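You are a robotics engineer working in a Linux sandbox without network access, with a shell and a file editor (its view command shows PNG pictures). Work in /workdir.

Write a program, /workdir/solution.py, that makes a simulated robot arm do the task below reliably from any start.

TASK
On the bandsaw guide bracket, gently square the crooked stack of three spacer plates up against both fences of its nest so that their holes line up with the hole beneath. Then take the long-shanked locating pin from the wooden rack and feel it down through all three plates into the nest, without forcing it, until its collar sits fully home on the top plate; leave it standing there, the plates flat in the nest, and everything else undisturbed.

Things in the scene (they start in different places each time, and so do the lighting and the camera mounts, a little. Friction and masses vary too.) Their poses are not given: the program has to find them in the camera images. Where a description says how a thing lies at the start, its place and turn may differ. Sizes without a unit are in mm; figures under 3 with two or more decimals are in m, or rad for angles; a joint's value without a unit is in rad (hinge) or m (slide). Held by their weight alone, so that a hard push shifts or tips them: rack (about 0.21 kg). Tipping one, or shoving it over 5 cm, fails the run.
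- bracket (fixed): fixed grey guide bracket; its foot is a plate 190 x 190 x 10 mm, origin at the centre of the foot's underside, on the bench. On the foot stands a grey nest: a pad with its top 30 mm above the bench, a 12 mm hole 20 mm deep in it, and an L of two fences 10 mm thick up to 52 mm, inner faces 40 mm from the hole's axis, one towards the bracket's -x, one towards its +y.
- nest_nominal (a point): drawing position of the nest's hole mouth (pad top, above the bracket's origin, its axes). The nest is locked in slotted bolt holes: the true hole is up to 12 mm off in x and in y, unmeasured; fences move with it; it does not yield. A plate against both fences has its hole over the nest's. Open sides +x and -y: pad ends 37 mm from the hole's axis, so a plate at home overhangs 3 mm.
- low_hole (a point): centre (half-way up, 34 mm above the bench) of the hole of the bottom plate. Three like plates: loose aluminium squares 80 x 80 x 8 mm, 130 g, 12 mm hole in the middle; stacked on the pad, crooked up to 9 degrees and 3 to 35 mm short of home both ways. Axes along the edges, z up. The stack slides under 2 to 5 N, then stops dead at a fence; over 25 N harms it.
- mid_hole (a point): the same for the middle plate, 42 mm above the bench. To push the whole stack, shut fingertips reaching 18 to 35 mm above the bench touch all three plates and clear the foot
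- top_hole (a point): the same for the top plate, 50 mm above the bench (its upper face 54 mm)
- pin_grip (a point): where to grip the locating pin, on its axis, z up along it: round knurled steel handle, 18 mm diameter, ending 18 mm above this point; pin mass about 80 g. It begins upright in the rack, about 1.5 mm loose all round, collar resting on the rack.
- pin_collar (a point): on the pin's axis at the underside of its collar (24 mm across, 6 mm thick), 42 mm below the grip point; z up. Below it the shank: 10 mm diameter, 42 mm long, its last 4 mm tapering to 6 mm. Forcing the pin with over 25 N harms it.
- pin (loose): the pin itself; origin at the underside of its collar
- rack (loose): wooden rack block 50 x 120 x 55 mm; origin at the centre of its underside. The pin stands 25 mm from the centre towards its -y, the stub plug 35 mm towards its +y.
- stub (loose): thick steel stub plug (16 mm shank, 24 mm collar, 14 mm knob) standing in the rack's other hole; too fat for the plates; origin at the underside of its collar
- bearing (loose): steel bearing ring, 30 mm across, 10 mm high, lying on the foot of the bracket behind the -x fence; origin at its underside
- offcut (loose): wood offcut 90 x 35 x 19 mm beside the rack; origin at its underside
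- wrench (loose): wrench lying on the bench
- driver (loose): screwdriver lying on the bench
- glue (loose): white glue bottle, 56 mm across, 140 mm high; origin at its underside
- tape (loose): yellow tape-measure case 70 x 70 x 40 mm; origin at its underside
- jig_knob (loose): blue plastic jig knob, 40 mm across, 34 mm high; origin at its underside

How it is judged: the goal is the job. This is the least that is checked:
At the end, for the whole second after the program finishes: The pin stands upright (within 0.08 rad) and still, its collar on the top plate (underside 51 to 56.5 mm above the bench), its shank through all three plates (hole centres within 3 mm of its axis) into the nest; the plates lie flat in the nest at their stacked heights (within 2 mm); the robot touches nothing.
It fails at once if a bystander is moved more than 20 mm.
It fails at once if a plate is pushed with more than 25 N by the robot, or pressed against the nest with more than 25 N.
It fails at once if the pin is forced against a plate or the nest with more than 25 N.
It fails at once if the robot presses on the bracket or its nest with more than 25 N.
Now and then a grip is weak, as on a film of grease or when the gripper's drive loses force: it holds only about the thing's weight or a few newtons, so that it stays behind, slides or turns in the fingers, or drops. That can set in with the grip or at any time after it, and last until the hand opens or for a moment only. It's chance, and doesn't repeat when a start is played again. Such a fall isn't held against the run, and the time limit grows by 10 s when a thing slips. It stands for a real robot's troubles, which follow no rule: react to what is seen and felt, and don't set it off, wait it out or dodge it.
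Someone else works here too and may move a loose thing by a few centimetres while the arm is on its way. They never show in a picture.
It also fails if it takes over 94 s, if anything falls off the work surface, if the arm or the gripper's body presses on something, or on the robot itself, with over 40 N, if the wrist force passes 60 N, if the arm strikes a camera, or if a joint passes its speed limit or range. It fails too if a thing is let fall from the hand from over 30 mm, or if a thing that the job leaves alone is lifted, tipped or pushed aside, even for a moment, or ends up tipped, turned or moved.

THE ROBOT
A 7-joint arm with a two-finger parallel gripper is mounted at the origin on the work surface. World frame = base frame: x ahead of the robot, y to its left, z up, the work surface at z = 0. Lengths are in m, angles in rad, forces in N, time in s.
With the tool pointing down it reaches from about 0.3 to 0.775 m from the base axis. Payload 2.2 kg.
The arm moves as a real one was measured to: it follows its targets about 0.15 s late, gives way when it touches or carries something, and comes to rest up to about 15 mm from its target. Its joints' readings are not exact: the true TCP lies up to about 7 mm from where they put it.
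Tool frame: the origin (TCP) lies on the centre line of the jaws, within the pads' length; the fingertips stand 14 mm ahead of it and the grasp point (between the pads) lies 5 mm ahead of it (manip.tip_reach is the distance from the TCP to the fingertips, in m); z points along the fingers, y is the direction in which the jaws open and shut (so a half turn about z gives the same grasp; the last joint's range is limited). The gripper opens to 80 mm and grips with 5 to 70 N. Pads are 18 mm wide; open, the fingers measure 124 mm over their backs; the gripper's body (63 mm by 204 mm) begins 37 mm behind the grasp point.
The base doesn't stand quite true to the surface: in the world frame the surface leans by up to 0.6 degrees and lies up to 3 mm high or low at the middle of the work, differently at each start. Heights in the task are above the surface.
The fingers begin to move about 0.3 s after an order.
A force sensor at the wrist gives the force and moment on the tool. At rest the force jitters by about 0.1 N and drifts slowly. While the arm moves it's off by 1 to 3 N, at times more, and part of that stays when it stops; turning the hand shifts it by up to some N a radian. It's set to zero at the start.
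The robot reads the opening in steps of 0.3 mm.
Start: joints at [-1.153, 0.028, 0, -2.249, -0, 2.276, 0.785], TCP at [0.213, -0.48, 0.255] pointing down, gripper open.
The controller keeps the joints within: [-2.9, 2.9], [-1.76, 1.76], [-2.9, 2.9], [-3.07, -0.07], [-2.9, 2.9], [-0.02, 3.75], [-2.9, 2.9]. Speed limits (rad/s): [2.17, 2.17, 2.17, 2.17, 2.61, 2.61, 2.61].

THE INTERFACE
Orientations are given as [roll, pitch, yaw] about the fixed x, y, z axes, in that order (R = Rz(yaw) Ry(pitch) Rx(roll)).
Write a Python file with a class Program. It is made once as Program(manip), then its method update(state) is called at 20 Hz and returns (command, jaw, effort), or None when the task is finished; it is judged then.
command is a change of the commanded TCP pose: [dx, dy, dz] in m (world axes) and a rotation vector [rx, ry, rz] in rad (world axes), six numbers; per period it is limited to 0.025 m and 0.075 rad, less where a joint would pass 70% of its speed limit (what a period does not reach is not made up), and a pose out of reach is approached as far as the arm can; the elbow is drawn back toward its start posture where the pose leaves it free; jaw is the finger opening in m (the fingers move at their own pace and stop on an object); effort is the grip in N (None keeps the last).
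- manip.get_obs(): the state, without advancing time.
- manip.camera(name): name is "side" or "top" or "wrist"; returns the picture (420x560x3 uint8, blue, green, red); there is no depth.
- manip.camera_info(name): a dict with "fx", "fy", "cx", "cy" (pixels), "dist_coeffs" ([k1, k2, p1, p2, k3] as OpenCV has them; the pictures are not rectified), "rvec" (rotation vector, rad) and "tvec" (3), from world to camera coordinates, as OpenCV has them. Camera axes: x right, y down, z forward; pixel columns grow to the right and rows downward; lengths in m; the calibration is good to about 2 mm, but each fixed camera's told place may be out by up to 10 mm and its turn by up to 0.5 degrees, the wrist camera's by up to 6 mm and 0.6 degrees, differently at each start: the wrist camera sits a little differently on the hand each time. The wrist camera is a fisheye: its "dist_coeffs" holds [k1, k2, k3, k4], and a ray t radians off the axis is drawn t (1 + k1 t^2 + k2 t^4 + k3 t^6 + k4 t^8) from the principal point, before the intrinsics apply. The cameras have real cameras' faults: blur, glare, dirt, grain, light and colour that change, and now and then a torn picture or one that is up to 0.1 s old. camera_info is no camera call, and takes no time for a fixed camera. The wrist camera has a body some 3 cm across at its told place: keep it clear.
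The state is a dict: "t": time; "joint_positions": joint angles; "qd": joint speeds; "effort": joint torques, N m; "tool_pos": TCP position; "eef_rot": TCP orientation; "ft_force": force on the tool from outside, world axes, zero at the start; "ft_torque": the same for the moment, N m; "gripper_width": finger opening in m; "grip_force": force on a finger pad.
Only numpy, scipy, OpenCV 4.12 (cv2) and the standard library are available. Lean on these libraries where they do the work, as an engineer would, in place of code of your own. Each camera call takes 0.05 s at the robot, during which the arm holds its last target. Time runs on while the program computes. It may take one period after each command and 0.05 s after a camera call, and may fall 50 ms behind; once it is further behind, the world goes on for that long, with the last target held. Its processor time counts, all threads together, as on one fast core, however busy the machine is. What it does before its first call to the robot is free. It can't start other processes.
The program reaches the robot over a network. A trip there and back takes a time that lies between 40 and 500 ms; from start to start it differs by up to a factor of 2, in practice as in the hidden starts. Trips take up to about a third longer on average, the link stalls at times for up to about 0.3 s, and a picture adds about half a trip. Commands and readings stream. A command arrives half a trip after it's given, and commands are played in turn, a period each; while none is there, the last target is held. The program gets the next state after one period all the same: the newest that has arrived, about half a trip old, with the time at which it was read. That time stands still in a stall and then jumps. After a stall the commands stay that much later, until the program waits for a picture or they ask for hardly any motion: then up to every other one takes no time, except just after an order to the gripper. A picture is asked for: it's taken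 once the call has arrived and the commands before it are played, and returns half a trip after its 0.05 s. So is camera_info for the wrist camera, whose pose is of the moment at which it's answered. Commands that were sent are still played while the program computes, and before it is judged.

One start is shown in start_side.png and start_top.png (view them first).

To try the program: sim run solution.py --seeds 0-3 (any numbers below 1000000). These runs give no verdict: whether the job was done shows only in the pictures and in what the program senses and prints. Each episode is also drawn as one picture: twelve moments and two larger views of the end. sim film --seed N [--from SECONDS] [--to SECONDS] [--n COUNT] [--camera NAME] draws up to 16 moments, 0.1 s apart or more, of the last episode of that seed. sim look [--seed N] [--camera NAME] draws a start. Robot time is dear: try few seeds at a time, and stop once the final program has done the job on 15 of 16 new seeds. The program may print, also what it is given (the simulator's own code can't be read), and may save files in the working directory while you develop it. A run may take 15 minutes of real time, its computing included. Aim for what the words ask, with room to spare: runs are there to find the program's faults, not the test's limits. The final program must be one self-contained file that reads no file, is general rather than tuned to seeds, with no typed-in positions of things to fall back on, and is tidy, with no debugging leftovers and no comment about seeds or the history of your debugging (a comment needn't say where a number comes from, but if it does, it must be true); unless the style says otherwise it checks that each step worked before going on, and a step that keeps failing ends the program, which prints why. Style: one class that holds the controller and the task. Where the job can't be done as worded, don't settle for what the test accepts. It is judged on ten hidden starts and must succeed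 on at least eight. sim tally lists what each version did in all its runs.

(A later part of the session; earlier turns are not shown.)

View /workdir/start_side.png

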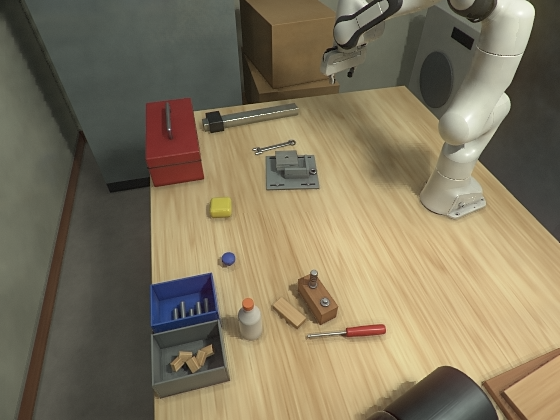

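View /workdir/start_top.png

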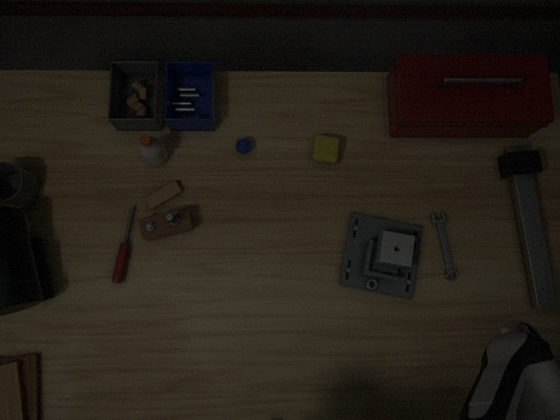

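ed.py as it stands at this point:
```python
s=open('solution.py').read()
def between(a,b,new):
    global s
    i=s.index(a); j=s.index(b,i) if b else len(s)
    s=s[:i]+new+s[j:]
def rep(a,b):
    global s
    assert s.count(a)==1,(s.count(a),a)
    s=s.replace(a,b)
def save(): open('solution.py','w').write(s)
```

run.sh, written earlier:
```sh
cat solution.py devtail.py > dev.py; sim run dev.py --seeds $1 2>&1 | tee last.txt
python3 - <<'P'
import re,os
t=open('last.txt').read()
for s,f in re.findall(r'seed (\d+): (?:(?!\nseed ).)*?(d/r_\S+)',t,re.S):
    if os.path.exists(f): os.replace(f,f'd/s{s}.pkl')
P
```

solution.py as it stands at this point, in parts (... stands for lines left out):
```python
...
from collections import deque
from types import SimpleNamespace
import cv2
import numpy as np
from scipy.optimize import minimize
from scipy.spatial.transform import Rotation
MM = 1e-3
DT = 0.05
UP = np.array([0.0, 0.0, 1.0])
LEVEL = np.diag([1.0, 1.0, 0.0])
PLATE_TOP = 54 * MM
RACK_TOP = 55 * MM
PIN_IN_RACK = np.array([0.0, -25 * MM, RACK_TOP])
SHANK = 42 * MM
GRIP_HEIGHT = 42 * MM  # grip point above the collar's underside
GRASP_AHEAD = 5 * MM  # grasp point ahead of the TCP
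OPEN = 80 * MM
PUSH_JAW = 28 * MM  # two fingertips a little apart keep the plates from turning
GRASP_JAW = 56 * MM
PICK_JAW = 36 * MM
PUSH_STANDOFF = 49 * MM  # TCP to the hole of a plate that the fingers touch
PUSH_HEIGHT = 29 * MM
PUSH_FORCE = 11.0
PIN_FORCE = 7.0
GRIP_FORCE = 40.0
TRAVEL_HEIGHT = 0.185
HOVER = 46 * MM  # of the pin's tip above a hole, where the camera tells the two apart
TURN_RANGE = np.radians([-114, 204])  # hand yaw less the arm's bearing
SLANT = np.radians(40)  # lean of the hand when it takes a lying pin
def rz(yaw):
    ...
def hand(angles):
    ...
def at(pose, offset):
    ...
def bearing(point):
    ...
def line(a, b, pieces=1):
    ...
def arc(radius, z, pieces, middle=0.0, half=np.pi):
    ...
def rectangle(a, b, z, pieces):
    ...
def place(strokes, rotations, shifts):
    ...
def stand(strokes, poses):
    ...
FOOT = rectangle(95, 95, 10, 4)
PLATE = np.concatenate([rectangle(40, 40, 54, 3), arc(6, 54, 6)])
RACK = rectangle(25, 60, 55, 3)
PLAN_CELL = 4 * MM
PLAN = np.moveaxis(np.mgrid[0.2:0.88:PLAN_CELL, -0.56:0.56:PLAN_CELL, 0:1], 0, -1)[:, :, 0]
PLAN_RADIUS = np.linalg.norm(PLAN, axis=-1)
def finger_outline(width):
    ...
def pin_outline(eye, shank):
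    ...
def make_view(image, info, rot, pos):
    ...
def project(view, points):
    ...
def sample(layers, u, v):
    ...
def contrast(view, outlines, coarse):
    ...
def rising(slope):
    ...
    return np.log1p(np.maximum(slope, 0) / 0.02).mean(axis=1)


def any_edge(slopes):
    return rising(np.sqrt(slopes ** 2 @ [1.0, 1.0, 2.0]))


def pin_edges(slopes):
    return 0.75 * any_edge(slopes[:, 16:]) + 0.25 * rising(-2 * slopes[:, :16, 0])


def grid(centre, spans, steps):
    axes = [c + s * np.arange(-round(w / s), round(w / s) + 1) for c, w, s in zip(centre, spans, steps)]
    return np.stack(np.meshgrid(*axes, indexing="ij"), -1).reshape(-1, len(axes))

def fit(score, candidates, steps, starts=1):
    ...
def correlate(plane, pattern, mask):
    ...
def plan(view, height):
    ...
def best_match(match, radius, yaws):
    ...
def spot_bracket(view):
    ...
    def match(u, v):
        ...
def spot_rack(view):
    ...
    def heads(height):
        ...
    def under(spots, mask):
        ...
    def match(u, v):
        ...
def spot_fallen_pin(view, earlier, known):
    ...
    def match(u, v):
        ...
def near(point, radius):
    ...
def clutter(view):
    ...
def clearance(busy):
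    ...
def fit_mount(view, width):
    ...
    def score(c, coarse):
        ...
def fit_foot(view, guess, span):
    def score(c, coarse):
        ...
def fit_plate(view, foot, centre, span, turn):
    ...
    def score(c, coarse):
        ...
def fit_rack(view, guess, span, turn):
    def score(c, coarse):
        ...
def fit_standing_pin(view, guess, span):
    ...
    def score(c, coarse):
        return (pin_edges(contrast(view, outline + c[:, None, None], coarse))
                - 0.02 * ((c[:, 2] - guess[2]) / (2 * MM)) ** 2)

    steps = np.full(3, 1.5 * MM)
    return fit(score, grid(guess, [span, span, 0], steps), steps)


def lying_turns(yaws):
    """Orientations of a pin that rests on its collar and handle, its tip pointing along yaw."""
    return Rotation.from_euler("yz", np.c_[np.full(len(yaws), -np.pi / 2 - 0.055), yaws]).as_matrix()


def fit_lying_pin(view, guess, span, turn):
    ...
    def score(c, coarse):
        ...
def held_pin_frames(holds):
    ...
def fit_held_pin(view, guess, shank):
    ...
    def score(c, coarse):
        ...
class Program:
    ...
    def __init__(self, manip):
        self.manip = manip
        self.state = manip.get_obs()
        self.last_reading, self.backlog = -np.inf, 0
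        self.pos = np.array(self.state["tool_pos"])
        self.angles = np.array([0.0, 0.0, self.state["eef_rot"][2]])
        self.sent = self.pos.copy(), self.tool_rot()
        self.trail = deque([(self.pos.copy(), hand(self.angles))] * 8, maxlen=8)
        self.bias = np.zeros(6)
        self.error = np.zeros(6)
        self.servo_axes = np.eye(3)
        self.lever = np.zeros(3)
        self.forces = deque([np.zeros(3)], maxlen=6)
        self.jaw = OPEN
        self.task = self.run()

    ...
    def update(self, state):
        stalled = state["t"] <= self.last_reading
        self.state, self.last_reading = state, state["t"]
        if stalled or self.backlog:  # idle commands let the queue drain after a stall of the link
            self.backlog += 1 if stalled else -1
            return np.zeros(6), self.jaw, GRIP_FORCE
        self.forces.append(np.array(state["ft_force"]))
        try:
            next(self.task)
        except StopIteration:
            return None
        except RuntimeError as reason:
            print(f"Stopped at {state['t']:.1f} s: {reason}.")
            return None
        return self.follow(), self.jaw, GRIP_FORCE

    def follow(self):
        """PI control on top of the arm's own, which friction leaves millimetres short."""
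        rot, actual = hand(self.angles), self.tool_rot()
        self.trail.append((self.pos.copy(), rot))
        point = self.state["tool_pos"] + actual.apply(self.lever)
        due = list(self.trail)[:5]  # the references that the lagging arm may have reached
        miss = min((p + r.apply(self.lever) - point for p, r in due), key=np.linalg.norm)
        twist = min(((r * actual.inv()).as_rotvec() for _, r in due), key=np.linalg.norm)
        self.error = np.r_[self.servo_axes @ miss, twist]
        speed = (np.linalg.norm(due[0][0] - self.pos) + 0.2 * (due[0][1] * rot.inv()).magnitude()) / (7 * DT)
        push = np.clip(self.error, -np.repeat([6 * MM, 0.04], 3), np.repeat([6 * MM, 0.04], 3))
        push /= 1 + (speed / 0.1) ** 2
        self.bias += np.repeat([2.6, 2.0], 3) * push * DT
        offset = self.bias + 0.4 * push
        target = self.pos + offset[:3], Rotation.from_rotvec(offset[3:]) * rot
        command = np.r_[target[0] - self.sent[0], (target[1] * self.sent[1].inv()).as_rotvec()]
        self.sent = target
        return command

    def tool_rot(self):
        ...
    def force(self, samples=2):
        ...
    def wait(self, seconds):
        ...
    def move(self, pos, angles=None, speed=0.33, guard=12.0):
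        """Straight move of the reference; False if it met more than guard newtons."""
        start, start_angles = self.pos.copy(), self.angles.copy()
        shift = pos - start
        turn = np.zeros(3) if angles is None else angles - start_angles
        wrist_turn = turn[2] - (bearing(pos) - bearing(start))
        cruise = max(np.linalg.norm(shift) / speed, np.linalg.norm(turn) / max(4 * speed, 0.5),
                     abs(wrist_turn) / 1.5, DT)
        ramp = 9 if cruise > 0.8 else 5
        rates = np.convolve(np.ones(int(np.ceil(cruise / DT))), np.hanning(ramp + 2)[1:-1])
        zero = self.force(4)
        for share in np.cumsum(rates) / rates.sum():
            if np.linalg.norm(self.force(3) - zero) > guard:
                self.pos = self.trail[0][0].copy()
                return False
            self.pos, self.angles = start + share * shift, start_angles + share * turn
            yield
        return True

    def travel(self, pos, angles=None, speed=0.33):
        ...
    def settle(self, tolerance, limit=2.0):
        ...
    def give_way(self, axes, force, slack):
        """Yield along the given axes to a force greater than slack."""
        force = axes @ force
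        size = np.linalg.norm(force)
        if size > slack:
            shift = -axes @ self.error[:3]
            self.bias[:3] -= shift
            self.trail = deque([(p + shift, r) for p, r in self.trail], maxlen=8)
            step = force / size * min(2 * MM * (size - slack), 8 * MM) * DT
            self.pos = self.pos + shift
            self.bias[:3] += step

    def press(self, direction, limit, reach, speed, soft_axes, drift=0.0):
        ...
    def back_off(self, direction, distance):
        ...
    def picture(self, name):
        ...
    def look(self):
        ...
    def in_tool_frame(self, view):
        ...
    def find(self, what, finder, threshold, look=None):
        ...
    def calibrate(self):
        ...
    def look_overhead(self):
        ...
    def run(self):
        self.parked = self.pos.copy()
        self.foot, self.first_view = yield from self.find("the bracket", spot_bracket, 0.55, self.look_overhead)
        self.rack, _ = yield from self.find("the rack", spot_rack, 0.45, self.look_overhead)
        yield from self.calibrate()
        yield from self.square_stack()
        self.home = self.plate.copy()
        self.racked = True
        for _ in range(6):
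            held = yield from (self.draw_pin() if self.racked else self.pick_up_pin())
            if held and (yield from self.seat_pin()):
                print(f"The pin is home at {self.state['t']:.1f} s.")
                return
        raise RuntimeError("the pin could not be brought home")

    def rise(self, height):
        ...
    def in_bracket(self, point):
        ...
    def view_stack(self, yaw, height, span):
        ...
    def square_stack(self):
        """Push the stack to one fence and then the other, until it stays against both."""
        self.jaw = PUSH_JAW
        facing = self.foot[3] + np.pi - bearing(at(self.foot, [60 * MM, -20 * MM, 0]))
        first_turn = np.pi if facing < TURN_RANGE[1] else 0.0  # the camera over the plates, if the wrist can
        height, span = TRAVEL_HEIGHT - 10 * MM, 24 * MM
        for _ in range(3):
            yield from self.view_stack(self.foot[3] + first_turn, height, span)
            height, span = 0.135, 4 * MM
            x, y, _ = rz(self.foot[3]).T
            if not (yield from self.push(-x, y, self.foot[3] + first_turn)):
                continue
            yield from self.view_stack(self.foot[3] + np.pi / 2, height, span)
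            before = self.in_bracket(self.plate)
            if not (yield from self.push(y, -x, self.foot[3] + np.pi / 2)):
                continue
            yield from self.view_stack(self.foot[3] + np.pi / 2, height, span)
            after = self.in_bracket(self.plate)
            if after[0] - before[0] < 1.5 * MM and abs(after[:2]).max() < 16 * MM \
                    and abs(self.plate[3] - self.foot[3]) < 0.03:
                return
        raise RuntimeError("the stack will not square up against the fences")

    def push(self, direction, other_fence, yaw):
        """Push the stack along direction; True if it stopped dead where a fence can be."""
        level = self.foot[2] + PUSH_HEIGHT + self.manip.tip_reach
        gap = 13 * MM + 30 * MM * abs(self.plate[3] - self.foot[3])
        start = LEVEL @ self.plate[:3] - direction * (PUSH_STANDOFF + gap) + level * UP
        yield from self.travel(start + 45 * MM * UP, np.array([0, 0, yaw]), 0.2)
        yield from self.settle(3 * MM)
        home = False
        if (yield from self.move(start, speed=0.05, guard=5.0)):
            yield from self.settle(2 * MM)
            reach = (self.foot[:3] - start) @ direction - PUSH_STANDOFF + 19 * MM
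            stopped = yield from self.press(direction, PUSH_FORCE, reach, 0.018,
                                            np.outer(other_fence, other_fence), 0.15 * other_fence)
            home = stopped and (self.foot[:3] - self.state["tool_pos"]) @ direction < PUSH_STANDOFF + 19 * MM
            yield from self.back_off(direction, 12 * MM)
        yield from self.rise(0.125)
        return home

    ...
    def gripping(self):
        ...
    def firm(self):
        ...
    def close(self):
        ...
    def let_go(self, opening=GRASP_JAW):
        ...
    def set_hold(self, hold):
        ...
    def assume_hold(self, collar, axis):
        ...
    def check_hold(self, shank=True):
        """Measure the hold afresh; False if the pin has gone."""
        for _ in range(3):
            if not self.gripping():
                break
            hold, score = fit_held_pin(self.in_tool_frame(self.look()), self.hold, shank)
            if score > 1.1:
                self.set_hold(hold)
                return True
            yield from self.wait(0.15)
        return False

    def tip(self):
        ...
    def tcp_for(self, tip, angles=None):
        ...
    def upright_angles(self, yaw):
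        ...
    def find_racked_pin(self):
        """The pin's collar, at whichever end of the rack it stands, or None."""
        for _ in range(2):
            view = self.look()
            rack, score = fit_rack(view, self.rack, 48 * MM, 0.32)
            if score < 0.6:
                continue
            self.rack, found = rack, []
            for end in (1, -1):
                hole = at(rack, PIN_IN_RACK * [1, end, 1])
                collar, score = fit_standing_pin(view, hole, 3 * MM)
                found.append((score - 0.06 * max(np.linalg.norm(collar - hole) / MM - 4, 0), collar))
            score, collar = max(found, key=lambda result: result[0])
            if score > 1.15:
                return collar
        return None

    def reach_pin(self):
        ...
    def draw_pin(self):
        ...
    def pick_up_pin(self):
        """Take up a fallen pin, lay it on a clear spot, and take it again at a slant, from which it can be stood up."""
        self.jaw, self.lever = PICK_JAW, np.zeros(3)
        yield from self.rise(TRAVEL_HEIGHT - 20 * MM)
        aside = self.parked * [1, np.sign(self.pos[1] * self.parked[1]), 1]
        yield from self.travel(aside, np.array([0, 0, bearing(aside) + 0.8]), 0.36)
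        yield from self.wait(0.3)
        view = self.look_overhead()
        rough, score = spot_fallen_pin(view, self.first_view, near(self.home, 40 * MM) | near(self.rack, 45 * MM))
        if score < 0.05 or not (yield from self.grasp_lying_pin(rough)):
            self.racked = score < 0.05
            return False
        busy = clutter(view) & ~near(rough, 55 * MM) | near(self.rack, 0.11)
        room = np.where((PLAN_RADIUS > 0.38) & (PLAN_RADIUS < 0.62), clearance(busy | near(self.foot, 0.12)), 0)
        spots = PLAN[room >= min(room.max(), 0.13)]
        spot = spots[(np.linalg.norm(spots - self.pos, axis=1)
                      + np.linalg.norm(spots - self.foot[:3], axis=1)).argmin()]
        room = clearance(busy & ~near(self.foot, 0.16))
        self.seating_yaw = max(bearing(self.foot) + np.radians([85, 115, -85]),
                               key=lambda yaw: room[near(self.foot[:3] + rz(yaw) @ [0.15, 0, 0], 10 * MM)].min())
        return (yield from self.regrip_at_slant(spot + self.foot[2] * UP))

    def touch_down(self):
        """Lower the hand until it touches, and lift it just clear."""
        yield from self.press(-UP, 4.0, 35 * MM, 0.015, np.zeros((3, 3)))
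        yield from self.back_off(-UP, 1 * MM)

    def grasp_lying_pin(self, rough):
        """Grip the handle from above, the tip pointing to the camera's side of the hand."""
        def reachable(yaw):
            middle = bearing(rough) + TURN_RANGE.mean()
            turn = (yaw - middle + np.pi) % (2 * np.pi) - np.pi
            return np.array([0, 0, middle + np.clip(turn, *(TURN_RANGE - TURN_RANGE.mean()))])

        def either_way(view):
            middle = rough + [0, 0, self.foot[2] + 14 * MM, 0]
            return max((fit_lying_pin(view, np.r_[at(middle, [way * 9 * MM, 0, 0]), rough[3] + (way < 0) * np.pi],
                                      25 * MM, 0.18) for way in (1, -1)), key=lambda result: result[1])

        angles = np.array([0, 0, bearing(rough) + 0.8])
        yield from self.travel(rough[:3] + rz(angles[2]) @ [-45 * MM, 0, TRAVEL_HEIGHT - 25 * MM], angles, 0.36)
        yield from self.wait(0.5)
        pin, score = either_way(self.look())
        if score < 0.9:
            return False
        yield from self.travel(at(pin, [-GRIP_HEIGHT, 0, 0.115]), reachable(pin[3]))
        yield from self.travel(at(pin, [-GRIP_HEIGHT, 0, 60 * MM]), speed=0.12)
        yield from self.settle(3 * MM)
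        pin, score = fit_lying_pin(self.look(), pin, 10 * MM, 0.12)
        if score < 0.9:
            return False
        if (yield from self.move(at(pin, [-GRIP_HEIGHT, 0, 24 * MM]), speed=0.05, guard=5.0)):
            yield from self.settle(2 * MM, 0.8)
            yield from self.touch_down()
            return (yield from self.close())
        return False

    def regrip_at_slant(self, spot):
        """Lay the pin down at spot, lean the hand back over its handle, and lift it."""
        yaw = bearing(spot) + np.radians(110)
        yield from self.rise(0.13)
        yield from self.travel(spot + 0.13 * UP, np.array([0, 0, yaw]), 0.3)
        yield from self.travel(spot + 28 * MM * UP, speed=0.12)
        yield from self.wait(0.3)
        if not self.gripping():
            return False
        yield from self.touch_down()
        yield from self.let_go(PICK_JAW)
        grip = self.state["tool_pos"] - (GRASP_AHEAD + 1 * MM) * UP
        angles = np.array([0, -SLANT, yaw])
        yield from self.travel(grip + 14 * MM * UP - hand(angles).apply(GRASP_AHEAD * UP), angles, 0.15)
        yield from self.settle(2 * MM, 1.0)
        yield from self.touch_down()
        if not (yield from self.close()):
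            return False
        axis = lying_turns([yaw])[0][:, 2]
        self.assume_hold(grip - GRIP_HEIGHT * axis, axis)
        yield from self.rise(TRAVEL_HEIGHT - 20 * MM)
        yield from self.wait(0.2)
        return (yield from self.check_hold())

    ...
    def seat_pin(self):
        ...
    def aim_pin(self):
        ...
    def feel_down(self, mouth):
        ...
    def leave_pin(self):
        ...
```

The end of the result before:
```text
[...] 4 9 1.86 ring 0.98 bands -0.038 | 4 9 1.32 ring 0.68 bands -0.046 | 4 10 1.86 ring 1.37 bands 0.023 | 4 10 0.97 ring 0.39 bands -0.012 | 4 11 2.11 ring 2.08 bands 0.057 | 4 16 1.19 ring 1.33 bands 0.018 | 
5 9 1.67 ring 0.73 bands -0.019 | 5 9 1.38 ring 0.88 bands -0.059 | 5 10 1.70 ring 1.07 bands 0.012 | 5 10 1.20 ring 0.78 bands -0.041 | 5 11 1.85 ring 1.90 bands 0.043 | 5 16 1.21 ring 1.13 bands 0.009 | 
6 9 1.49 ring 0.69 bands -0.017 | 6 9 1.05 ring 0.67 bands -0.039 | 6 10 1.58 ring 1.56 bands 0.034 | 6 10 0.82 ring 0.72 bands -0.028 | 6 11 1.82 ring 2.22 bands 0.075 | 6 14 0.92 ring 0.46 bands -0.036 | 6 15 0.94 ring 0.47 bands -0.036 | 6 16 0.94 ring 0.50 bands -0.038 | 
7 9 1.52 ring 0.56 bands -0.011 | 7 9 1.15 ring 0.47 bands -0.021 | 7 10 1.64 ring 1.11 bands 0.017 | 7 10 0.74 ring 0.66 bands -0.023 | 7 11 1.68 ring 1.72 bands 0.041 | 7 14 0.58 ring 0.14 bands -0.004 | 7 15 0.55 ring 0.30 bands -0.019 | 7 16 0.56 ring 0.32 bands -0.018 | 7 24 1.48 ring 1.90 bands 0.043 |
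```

```bash
cd /workdir; python3 - <<'E'
from ed import *
rep("self.backlog += 1 if stalled else -1","self.backlog += 2 if stalled else -1")
rep("hand(self.angles))] * 8, maxlen=8)","hand(self.angles))] * 11, maxlen=11)")
rep("for p, r in self.trail], maxlen=8)","for p, r in self.trail], maxlen=11)")
rep("list(self.trail)[:5]","list(self.trail)[:-3]")
rep("/ (7 * DT)","/ (10 * DT)")
rep("self.pos = self.trail[0][0].copy()","self.pos = self.trail[3][0].copy()")
rep("self.move(start, speed=0.05, guard=5.0)","self.move(start, speed=0.04, guard=5.0)")
rep('''def pin_edges(slopes):
    return 0.75 * any_edge(slopes[:, 16:]) + 0.25 * rising(-2 * slopes[:, :16, 0])
''','''def ring_edges(slopes):
    return rising(-2 * slopes[:, :16, 0])


def pin_edges(slopes):
    return 0.75 * any_edge(slopes[:, 16:]) + 0.25 * ring_edges(slopes)
''')
rep('def lying_turns','''def pin_stands(view, mouth):
    """Whether the pin, known by the rings on its handle, stands with its collar on a hole's mouth."""
    collar, _ = fit_standing_pin(view, mouth, 3 * MM)
    slopes = contrast(view, (pin_outline(view.pos - collar, shank=False) + collar)[None], False)
    return ring_edges(slopes)[0] > 0.75 and np.linalg.norm(collar - mouth) < 5 * MM


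def lying_turns''')
between('''        for _ in range(3):
            yield from self.wait(0.4)
            collar, score = fit_standing''',None,'''        for _ in range(2):
            yield from self.wait(0.45)
            if pin_stands(self.look(), mouth):
                return True
        return False
''')
rep('''            yield from self.wait(0.15)
        return False
''','''            yield from self.wait(0.15)
        return self.firm()
''')
rep('''        self.home = self.plate.copy()
''','''        self.home = self.plate
''')
rep('''            height, span = 0.135, 4 * MM
''','''            height, span = 0.135, 4 * MM
            self.stack_places.append(self.plate)
''')
rep('''        self.jaw = OPEN
        self.task''','''        self.jaw = OPEN
        self.stack_places = []
        self.task''')
between('''        rough, score = spot_fallen_pin(view''','''        busy = clutter''','''        known = np.any([near(self.rack, 45 * MM)] + [near(p, 70 * MM) for p in self.stack_places + [self.home]], axis=0)
        for _ in range(3):
            rough, score = spot_fallen_pin(view, self.first_view, known)
            pin = (yield from self.find_lying_pin(rough)) if score > 0.04 else None
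            if pin is not None:
                break
            known |= near(rough, 35 * MM)
        else:
            self.racked = True  # it may have dropped back into its hole
            return False
        if not (yield from self.grasp_lying_pin(pin)):
            return False
''')
between('    def grasp_lying_pin','    def regrip_at_slant','''    def find_lying_pin(self, rough):
        """Look closely at a bar seen from overhead; its pose if it is the pin."""
        angles = np.array([0, 0, bearing(rough) + 0.8])
        yield from self.travel(rough[:3] + rz(angles[2]) @ [-55 * MM, 0, TRAVEL_HEIGHT - 25 * MM], angles, 0.36)
        yield from self.wait(0.55)
        view, middle = self.look(), rough + [0, 0, self.foot[2] + 15 * MM, 0]
        guesses = [np.r_[at(middle, [way * 9 * MM, 0, 0]), rough[3] + (way < 0) * np.pi] for way in (1, -1)]
        pin, score = max((fit_lying_pin(view, guess, 28 * MM, 0.18) for guess in guesses), key=lambda result: result[1])
        return pin if score > 1.25 else None

    def grasp_lying_pin(self, pin):
        """Grip the handle from above, the tip pointing to the camera's side of the hand as nearly as the wrist can."""
        middle, half = bearing(pin) + TURN_RANGE.mean(), np.ptp(TURN_RANGE) / 2
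        yaw = middle + np.clip((pin[3] - middle + np.pi) % (2 * np.pi) - np.pi, -half, half)
        yield from self.travel(at(pin, [-GRIP_HEIGHT, 0, 0.115]), np.array([0, 0, yaw]))
        yield from self.wait(0.5)
        again, score = fit_lying_pin(self.look(), pin, 10 * MM, 0.12)
        if score < 1.1:
            return False
        grip = at(again, [-GRIP_HEIGHT, 0, 0])
        yield from self.travel(grip + 90 * MM * UP, speed=0.1)
        if not (yield from self.move(grip + 24 * MM * UP, speed=0.035, guard=4.0)):
            return False
        yield from self.settle(2 * MM, 0.8)
        yield from self.touch_down()
        return (yield from self.close())

''')
rep("        for _ in range(6):\n            held","        for _ in range(5):\n            held")
save()
E
cat > a13.py <<'E'
import pickle,numpy as np
from solution import *
np.set_printoptions(precision=1,suppress=True,linewidth=200)
log,pics,fits=pickle.load(open('d/s6.pkl','rb'))
known=near(np.array([.525,.123]),.07)|near(np.array([.5,.139]),.07)|near(np.array([.58,-.073]),.045)
for k in range(3):
    r,s=spot_fallen_pin(make_view(*pics[17][:4]),make_view(*pics[0][:4]),known); print(r*1e3,s); known|=near(r,.035)
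    if k==0:
        for w in (0,np.pi):
            p,s=fit_lying_pin(make_view(*pics[14][:4]),r+[0,0,.015,w],.028,.18); print(p*1e3,s)
E
python3 a13.py; bash run.sh 8-13
```

```text
[  580.     40.      0.  -1570.8] 0.1077372282743454
[  588.1    56.7    18.  -1611.9] 1.6570736722629247
[ 583.4   56.7   13.4 1547.1] 1.1893919631688463
[ 604.   172.     0.  1396.3] 0.0859113410115242
[ 576. -128.    0.    0.] 0.05932193994522095
seed 8: ran (51.43 s, 1.57 s of it while the program computed)
  peaks (forces smoothed over 0.04 s; joint_speed as a share of its limit): {'wrist_N': 10.18, 'joint_speed': 0.46}
  printed:
    d/r_074016.pkl92861
        0.1 spot_bracket #0 [524.  104.    0.  261.8] 0.94
        0.3 spot_rack #1 [ 652.  -156.     0.   174.5] 0.80
        0.7 fit_mount #2 [-1.3 -2.3 -4.6  8.4] 2.09
        5.3 fit_foot #3 [527.2 104.1  -3.7 248.1] 1.75
        5.5 fit_plate #4 [541.8  89.1  -0.7 203.7] 2.53
       16.0 fit_foot #5 [525.4 106.7  -3.6 232.8] 1.62
       16.1 fit_plate #6 [528.5  90.2  -1.1 239.9] 2.26
       24.2 fit_foot #7 [525.8 105.4  -3.6 239.3] 1.63
       24.3 fit_plate #8 [526.5 100.4  -1.7 230.9] 2.11
       27.1 fit_rack #9 [ 654.7 -152.3   -0.3  101.7] 1.55
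       27.1 fit_standing_pin #9 [ 656.3 -176.7   53.8] 1.88
       27.1 fit_standing_pin #9 [ 653.  -117.5   55.7] 1.18
       28.7 fit_rack #10 [ 656.1 -151.2   -0.2   85.1] 1.32
       28.7 fit_standing_pin #10 [ 656.5 -175.1   54.3] 1.90
       28.7 fit_standing_pin #10 [ 651.1 -116.5   54.4] 0.94
       30.8 fit_standing_pin #11 [ 655.4 -174.4   53.3] 2.07
       35.0 fit_held_pin #12 [ -0.6  -0.1   0.8 -11.  -14.9] 1.99
       36.9 fit_held_pin #13 [ -0.2  -0.2   0.6 -10.4 -10.6] 2.01
       39.8 fit_held_pin #14 [ -0.1  -0.1   0.4  -9.4 -10.7] 1.88
       40.1 fit_plate #15 [526.6  98.9  -1.6 235.5] 2.27
       47.7 fit_held_pin #16 [  0.    0.    0.4 -17.9  -2.9] 1.67
    insert 47.7167 [  0.3   0.7 -42.6]
       50.1 fit_standing_pin #17 [526.  101.1  52.8] 1.48
    The pin is home at 50.1 s.
seed 9: ran (52.36 s, 1.82 s of it while the program computed)
  peaks (forces smoothed over 0.04 s; joint_speed as a share of its limit): {'wrist_N': 10.97, 'joint_speed': 0.59}
  printed:
    d/r_074016.pkl50964
        0.1 spot_bracket #0 [ 592.  -132.     0.   261.8] 0.87
        0.4 spot_rack #1 [460.   52.    0.  523.6] 0.99
        0.8 fit_mount #2 [-0.1  2.3 -4.8  1.9] 2.04
        3.4 fit_foot #3 [ 586.  -143.2   -3.9  237.2] 1.63
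        3.6 fit_plate #4 [ 613.1 -145.4   -1.8  221.5] 2.10
       15.2 fit_foot #5 [ 582.6 -146.    -4.   235.6] 1.59
       15.4 fit_plate #6 [ 583.5 -148.9   -2.2  240.4] 1.90
       23.5 fit_foot #7 [ 583.2 -144.2   -3.2  232.6] 1.59
       23.6 fit_plate #8 [ 582.1 -143.6   -2.3  232.6] 1.77
       26.3 fit_rack #9 [457.7  42.8  -1.2 535.2] 1.47
       26.3 fit_standing_pin #9 [468.7  21.4  53.5] 1.46
       26.3 fit_standing_pin #9 [440.4  73.2  53.2] 0.92
       28.1 fit_rack #10 [456.5  44.   -2.  540.9] 1.45
       28.1 fit_standing_pin #10 [467.9  22.7  52.9] 1.63
       28.1 fit_standing_pin #10 [437.6  73.3  52.9] 0.83
       30.2 fit_standing_pin #11 [467.1  22.7  52.2] 1.75
       34.5 fit_held_pin #12 [-1.2 -0.1  1.1  0.9 -3.5] 1.77
       36.4 fit_held_pin #13 [-1.2 -0.2  1.  -1.7 -4.4] 1.90
       38.9 fit_held_pin #14 [-1.2  0.   1.1 -4.6 -2.7] 1.85
       39.3 fit_plate #15 [ 583.6 -145.1   -2.1  230.8] 2.00
       48.4 fit_held_pin #16 [-1.  -0.1  1.4 -4.8 17.8] 1.58
    insert 48.3667 [  1.9   1.5 -42.3]
       50.9 fit_standing_pin #17 [ 584.3 -143.    53.1] 1.25
    The pin is home at 50.9 s.
seed 10: ran (54.77 s, 1.78 s of it while the program computed)
  peaks (forces smoothed over 0.04 s; joint_speed as a share of its limit): {'wrist_N': 9.83, 'joint_speed': 0.47}
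  printed:
    d/r_074016.pkl57218
        0.1 spot_bracket #0 [ 608.   188.     0.  -261.8] 0.93
        0.3 spot_rack #1 [ 492.  -220.     0.   174.5] 0.97
        0.7 fit_mount #2 [-3.7 -3.7 -0.6 -4.1] 2.56
        4.9 fit_foot #3 [ 612.5  176.5   -2.5 -273.5] 1.52
        5.2 fit_plate #4 [ 646.9  158.8    1.3 -330.1] 1.78
       16.0 fit_foot #5 [ 609.2  179.7   -1.4 -280.5] 1.64
       16.1 fit_plate #6 [ 617.4  167.2    1.3 -280.4] 2.09
       24.1 fit_foot #7 [ 610.   178.3   -1.9 -272.9] 1.65
       24.2 fit_plate #8 [ 623.   183.6    0.  -279.2] 2.16
       26.9 fit_rack #9 [ 491.6 -225.7   -0.6  132.4] 1.67
       26.9 fit_standing_pin #9 [ 494.1 -250.1   54.3] 1.71
       26.9 fit_standing_pin #9 [ 492.6 -193.    54. ] 1.22
       29.0 fit_rack #10 [ 492.3 -224.7    0.4  109.2] 1.50
       29.0 fit_standing_pin #10 [ 493.8 -249.7   54.2] 1.77
       29.0 fit_standing_pin #10 [ 490.7 -195.6   54.7] 1.04
       31.1 fit_standing_pin #11 [ 493.2 -249.4   53.5] 1.99
       35.5 fit_held_pin #12 [-1.6 -0.1  0.5  5.  -5.6] 1.93
       37.4 fit_held_pin #13 [-1.7 -0.   0.7  4.1 -5.7] 1.99
       41.7 fit_held_pin #14 [-1.6  0.1  0.7  6.5 -2.6] 2.02
       42.0 fit_plate #15 [ 623.9  182.7   -0.4 -286.2] 2.35
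       50.9 fit_held_pin #16 [-1.7 -0.1  1.  12.7 -0.2] 1.85
    insert 50.8917 [ -0.4   1.3 -42.4]
       53.4 fit_standing_pin #17 [623.5 183.9  54.5] 1.67
    The pin is home at 53.4 s.
seed 11: ran (58.18 s, 1.71 s of it while the program computed)
  peaks (forces smoothed over 0.04 s; joint_speed as a share of its limit): {'wrist_N': 10.05, 'joint_speed': 0.49}
  printed:
    d/r_074016.pkl53368
        0.1 spot_bracket #0 [ 544.   152.     0.  -366.5] 0.91
        0.4 spot_rack #1 [ 400.  -228.     0.  -698.1] 0.62
        0.8 fit_mount #2 [-4.7  1.3 -1.9  7.4] 2.35
        4.9 fit_foot #3 [ 559.2  146.2   -6.9 -357.7] 1.79
        5.2 fit_plate #4 [ 563.1  115.9   -4.9 -313.4] 2.32
       15.6 fit_foot #5 [ 556.5  147.9   -6.2 -373.1] 1.68
       15.7 fit_plate #6 [ 549.1  124.4   -4.2 -363.7] 2.18
       24.5 fit_foot #7 [ 558.6  147.4   -6.8 -364.6] 1.70
       24.6 fit_plate #8 [ 557.9  145.2   -5.5 -366. ] 1.92
       27.6 fit_rack #9 [ 407.8 -241.9   -1.  -739. ] 1.42
       27.6 fit_standing_pin #9 [ 389.6 -257.9   53.1] 1.64
       27.6 fit_standing_pin #9 [ 429.4 -215.3   53.2] 1.30
       30.0 fit_rack #10 [ 405.2 -237.8   -5.4 -723.2] 1.43
       30.0 fit_standing_pin #10 [ 388.3 -255.3   49.1] 1.84
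       30.0 fit_standing_pin #10 [ 429.  -212.1   48.9] 1.00
       33.8 fit_standing_pin #11 [ 388.4 -254.4   49.1] 2.12
       38.0 fit_held_pin #12 [-0.6  0.2 -0.1 -5.8 -1. ] 2.00
       39.9 fit_held_pin #13 [-0.4  0.2 -0.3 -3.8  6.1] 2.05
       44.8 fit_held_pin #14 [-0.7  0.1  0.1 -3.3  8.8] 1.89
       45.1 fit_plate #15 [ 557.6  143.8   -5.7 -365.4] 1.97
       54.3 fit_held_pin #16 [-1.4  0.   0.9  1.9 -3.4] 1.63
    insert 54.2833 [ -1.1   3.3 -42.9]
       56.8 fit_standing_pin #17 [556.7 144.   49.2] 1.28
    The pin is home at 56.8 s.
seed 12: ran (65.81 s, 2.37 s of it while the program computed)
  peaks (forces smoothed over 0.04 s; joint_speed as a share of its limit): {'wrist_N': 11.11, 'joint_speed': 0.52}
  printed:
    d/r_074251.pkl76283
        0.1 spot_bracket #0 [ 628.  -224.     0.  -261.8] 0.92
        0.3 spot_rack #1 [484.  236.    0.  174.5] 0.98
        0.7 fit_mount #2 [ 2.4 -0.4 -6.7  2.9] 2.08
        4.8 fit_foot #3 [ 628.7 -239.9    0.1 -251.3] 1.71
        5.0 fit_plate #4 [ 647.1 -277.9    3.5 -284.5] 2.46
       16.0 fit_foot #5 [ 626.  -237.4    0.5 -262.7] 1.41
       16.1 fit_plate #6 [ 626.7 -269.4    3.2 -261.9] 2.66
       25.0 fit_foot #7 [ 625.9 -238.6   -0.9 -251.3] 1.61
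       25.1 fit_plate #8 [ 632.1 -251.3    1.  -255.5] 2.25
       28.2 fit_rack #9 [492.6 227.1  -0.6 129.2] 1.69
       28.2 fit_standing_pin #9 [491.6 202.1  54.3] 1.74
       28.2 fit_standing_pin #9 [486.4 260.9  53.7] 1.24
       30.5 fit_rack #10 [499.3 227.5  -1.2 117.5] 1.46
       30.5 fit_standing_pin #10 [505. 205.  54.] 1.04
       30.5 fit_standing_pin #10 [503.9 250.6  53.4] 0.97
       30.7 fit_rack #11 [499.6 227.2  -2.6 126.4] 1.51
       30.7 fit_standing_pin #11 [503.8 204.7  52. ] 1.11
       30.7 fit_standing_pin #11 [503.6 251.1  52. ] 1.03
       32.1 fit_rack #12 [495.8 226.6  -2.5 122.6] 1.62
       32.1 fit_standing_pin #12 [489.3 201.   52.6] 1.68
       32.1 fit_standing_pin #12 [495.4 257.2  53.2] 1.14
       33.7 fit_rack #13 [498.8 227.4  -2.  125. ] 1.56
       33.7 fit_standing_pin #13 [504.8 204.7  52.6] 1.09
       33.7 fit_standing_pin #13 [502.8 250.3  52.2] 1.02
       33.9 fit_rack #14 [498.8 227.7  -2.8 121.3] 1.57
       33.9 fit_standing_pin #14 [504.6 204.6  52.1] 1.08
       33.9 fit_standing_pin #14 [502.8 250.9  51.1] 1.05
       35.4 fit_rack #15 [496.  226.5  -1.6 123.7] 1.64
       35.4 fit_standing_pin #15 [489.5 200.8  53.2] 1.65
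       35.4 fit_standing_pin #15 [496.2 256.4  53.8] 1.09
       37.0 fit_rack #16 [487.3 226.1  -2.6 123. ] 1.51
       37.0 fit_standing_pin #16 [488.9 201.5  52.6] 1.83
       37.0 fit_standing_pin #16 [486.3 249.2  52.2] 0.77
       39.1 fit_standing_pin #17 [488.4 202.3  52.6] 1.92
       45.3 fit_held_pin #18 [-1.1 -0.   0.4 -4.9  0.4] 1.90
       47.3 fit_held_pin #19 [-1.2  0.   0.5 -1.2  7.2] 2.05
       52.2 fit_held_pin #20 [-1.3  0.1  0.6 -2.4  8.4] 1.82
       52.6 fit_plate #21 [ 631.2 -251.9    0.2 -259.7] 1.90
       61.5 fit_held_pin #22 [-1.2  0.4  0.6 10.7  0.9] 1.79
    insert 61.55 [ -0.3   1.2 -40.8]
       64.4 fit_standing_pin #23 [ 630.7 -249.8   54.7] 1.36
    The pin is home at 64.4 s.
seed 13: ran (55.36 s, 1.25 s of it while the program computed)
  peaks (forces smoothed over 0.04 s; joint_speed as a share of its limit): {'wrist_N': 10.02, 'joint_speed': 0.59}
  printed:
    d/r_074259.pkl19909
        0.1 spot_bracket #0 [ 500.  -172.     0.  -157.1] 0.94
        0.3 spot_rack #1 [ 528.   220.     0.  -349.1] 0.86
        0.5 fit_mount #2 [-0.2  2.7 -5.8  3.5] 2.18
        4.7 fit_foot #3 [ 485.7 -187.4   -2.9 -174.5] 1.75
        4.8 fit_plate #4 [ 512.  -204.2   -0.7 -185.4] 2.21
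       15.6 fit_foot #5 [ 486.6 -183.3   -3.2 -187.4] 1.68
       15.7 fit_plate #6 [ 496.4 -195.5   -1.5 -179.4] 2.15
       24.6 fit_foot #7 [ 485.4 -184.1   -3.9 -177.5] 1.69
       24.7 fit_plate #8 [ 496.8 -191.4   -3.  -185.4] 2.04
       27.9 fit_rack #9 [ 521.2  207.5    0.4 -363.3] 1.47
       27.9 fit_standing_pin #9 [511.  185.4  55.3] 1.63
       27.9 fit_standing_pin #9 [533.5 232.7  54.4] 0.79
       30.0 fit_rack #10 [ 518.4  207.9   -0.6 -368.4] 1.26
       30.0 fit_standing_pin #10 [508.8 185.2  54.1] 1.87
       30.0 fit_standing_pin #10 [530.4 240.3  53.9] 1.09
       32.5 fit_standing_pin #11 [508.  186.7  53.8] 2.03
       36.8 fit_held_pin #12 [-1.8  0.3  0.4 -1.8  8. ] 1.97
       38.6 fit_held_pin #13 [-1.9  0.3  0.6 -0.3  7.9] 2.11
       43.7 fit_held_pin #14 [-2.1  0.2  0.7 -4.6  6. ] 1.83
       44.1 fit_plate #15 [ 496.7 -193.6   -2.7 -191.1] 2.05
       51.5 fit_held_pin #16 [-2.4  0.3  1.2 -7.5  1.1] 1.70
    insert 51.55 [ -1.    1.1 -42.4]
       54.0 fit_standing_pin #17 [ 497.2 -192.7   52.3] 1.17
    The pin is home at 54.0 s.
seed 8 drawn, picture: /workdir/pics/film_18_8.png
seed 9 drawn, picture: /workdir/pics/film_18_9.png
seed 10 drawn, picture: /workdir/pics/film_18_10.png
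seed 11 drawn, picture: /workdir/pics/film_18_11.png
seed 12 drawn, picture: /workdir/pics/film_18_12.png
seed 13 drawn, picture: /workdir/pics/film_18_13.png
6 run
```

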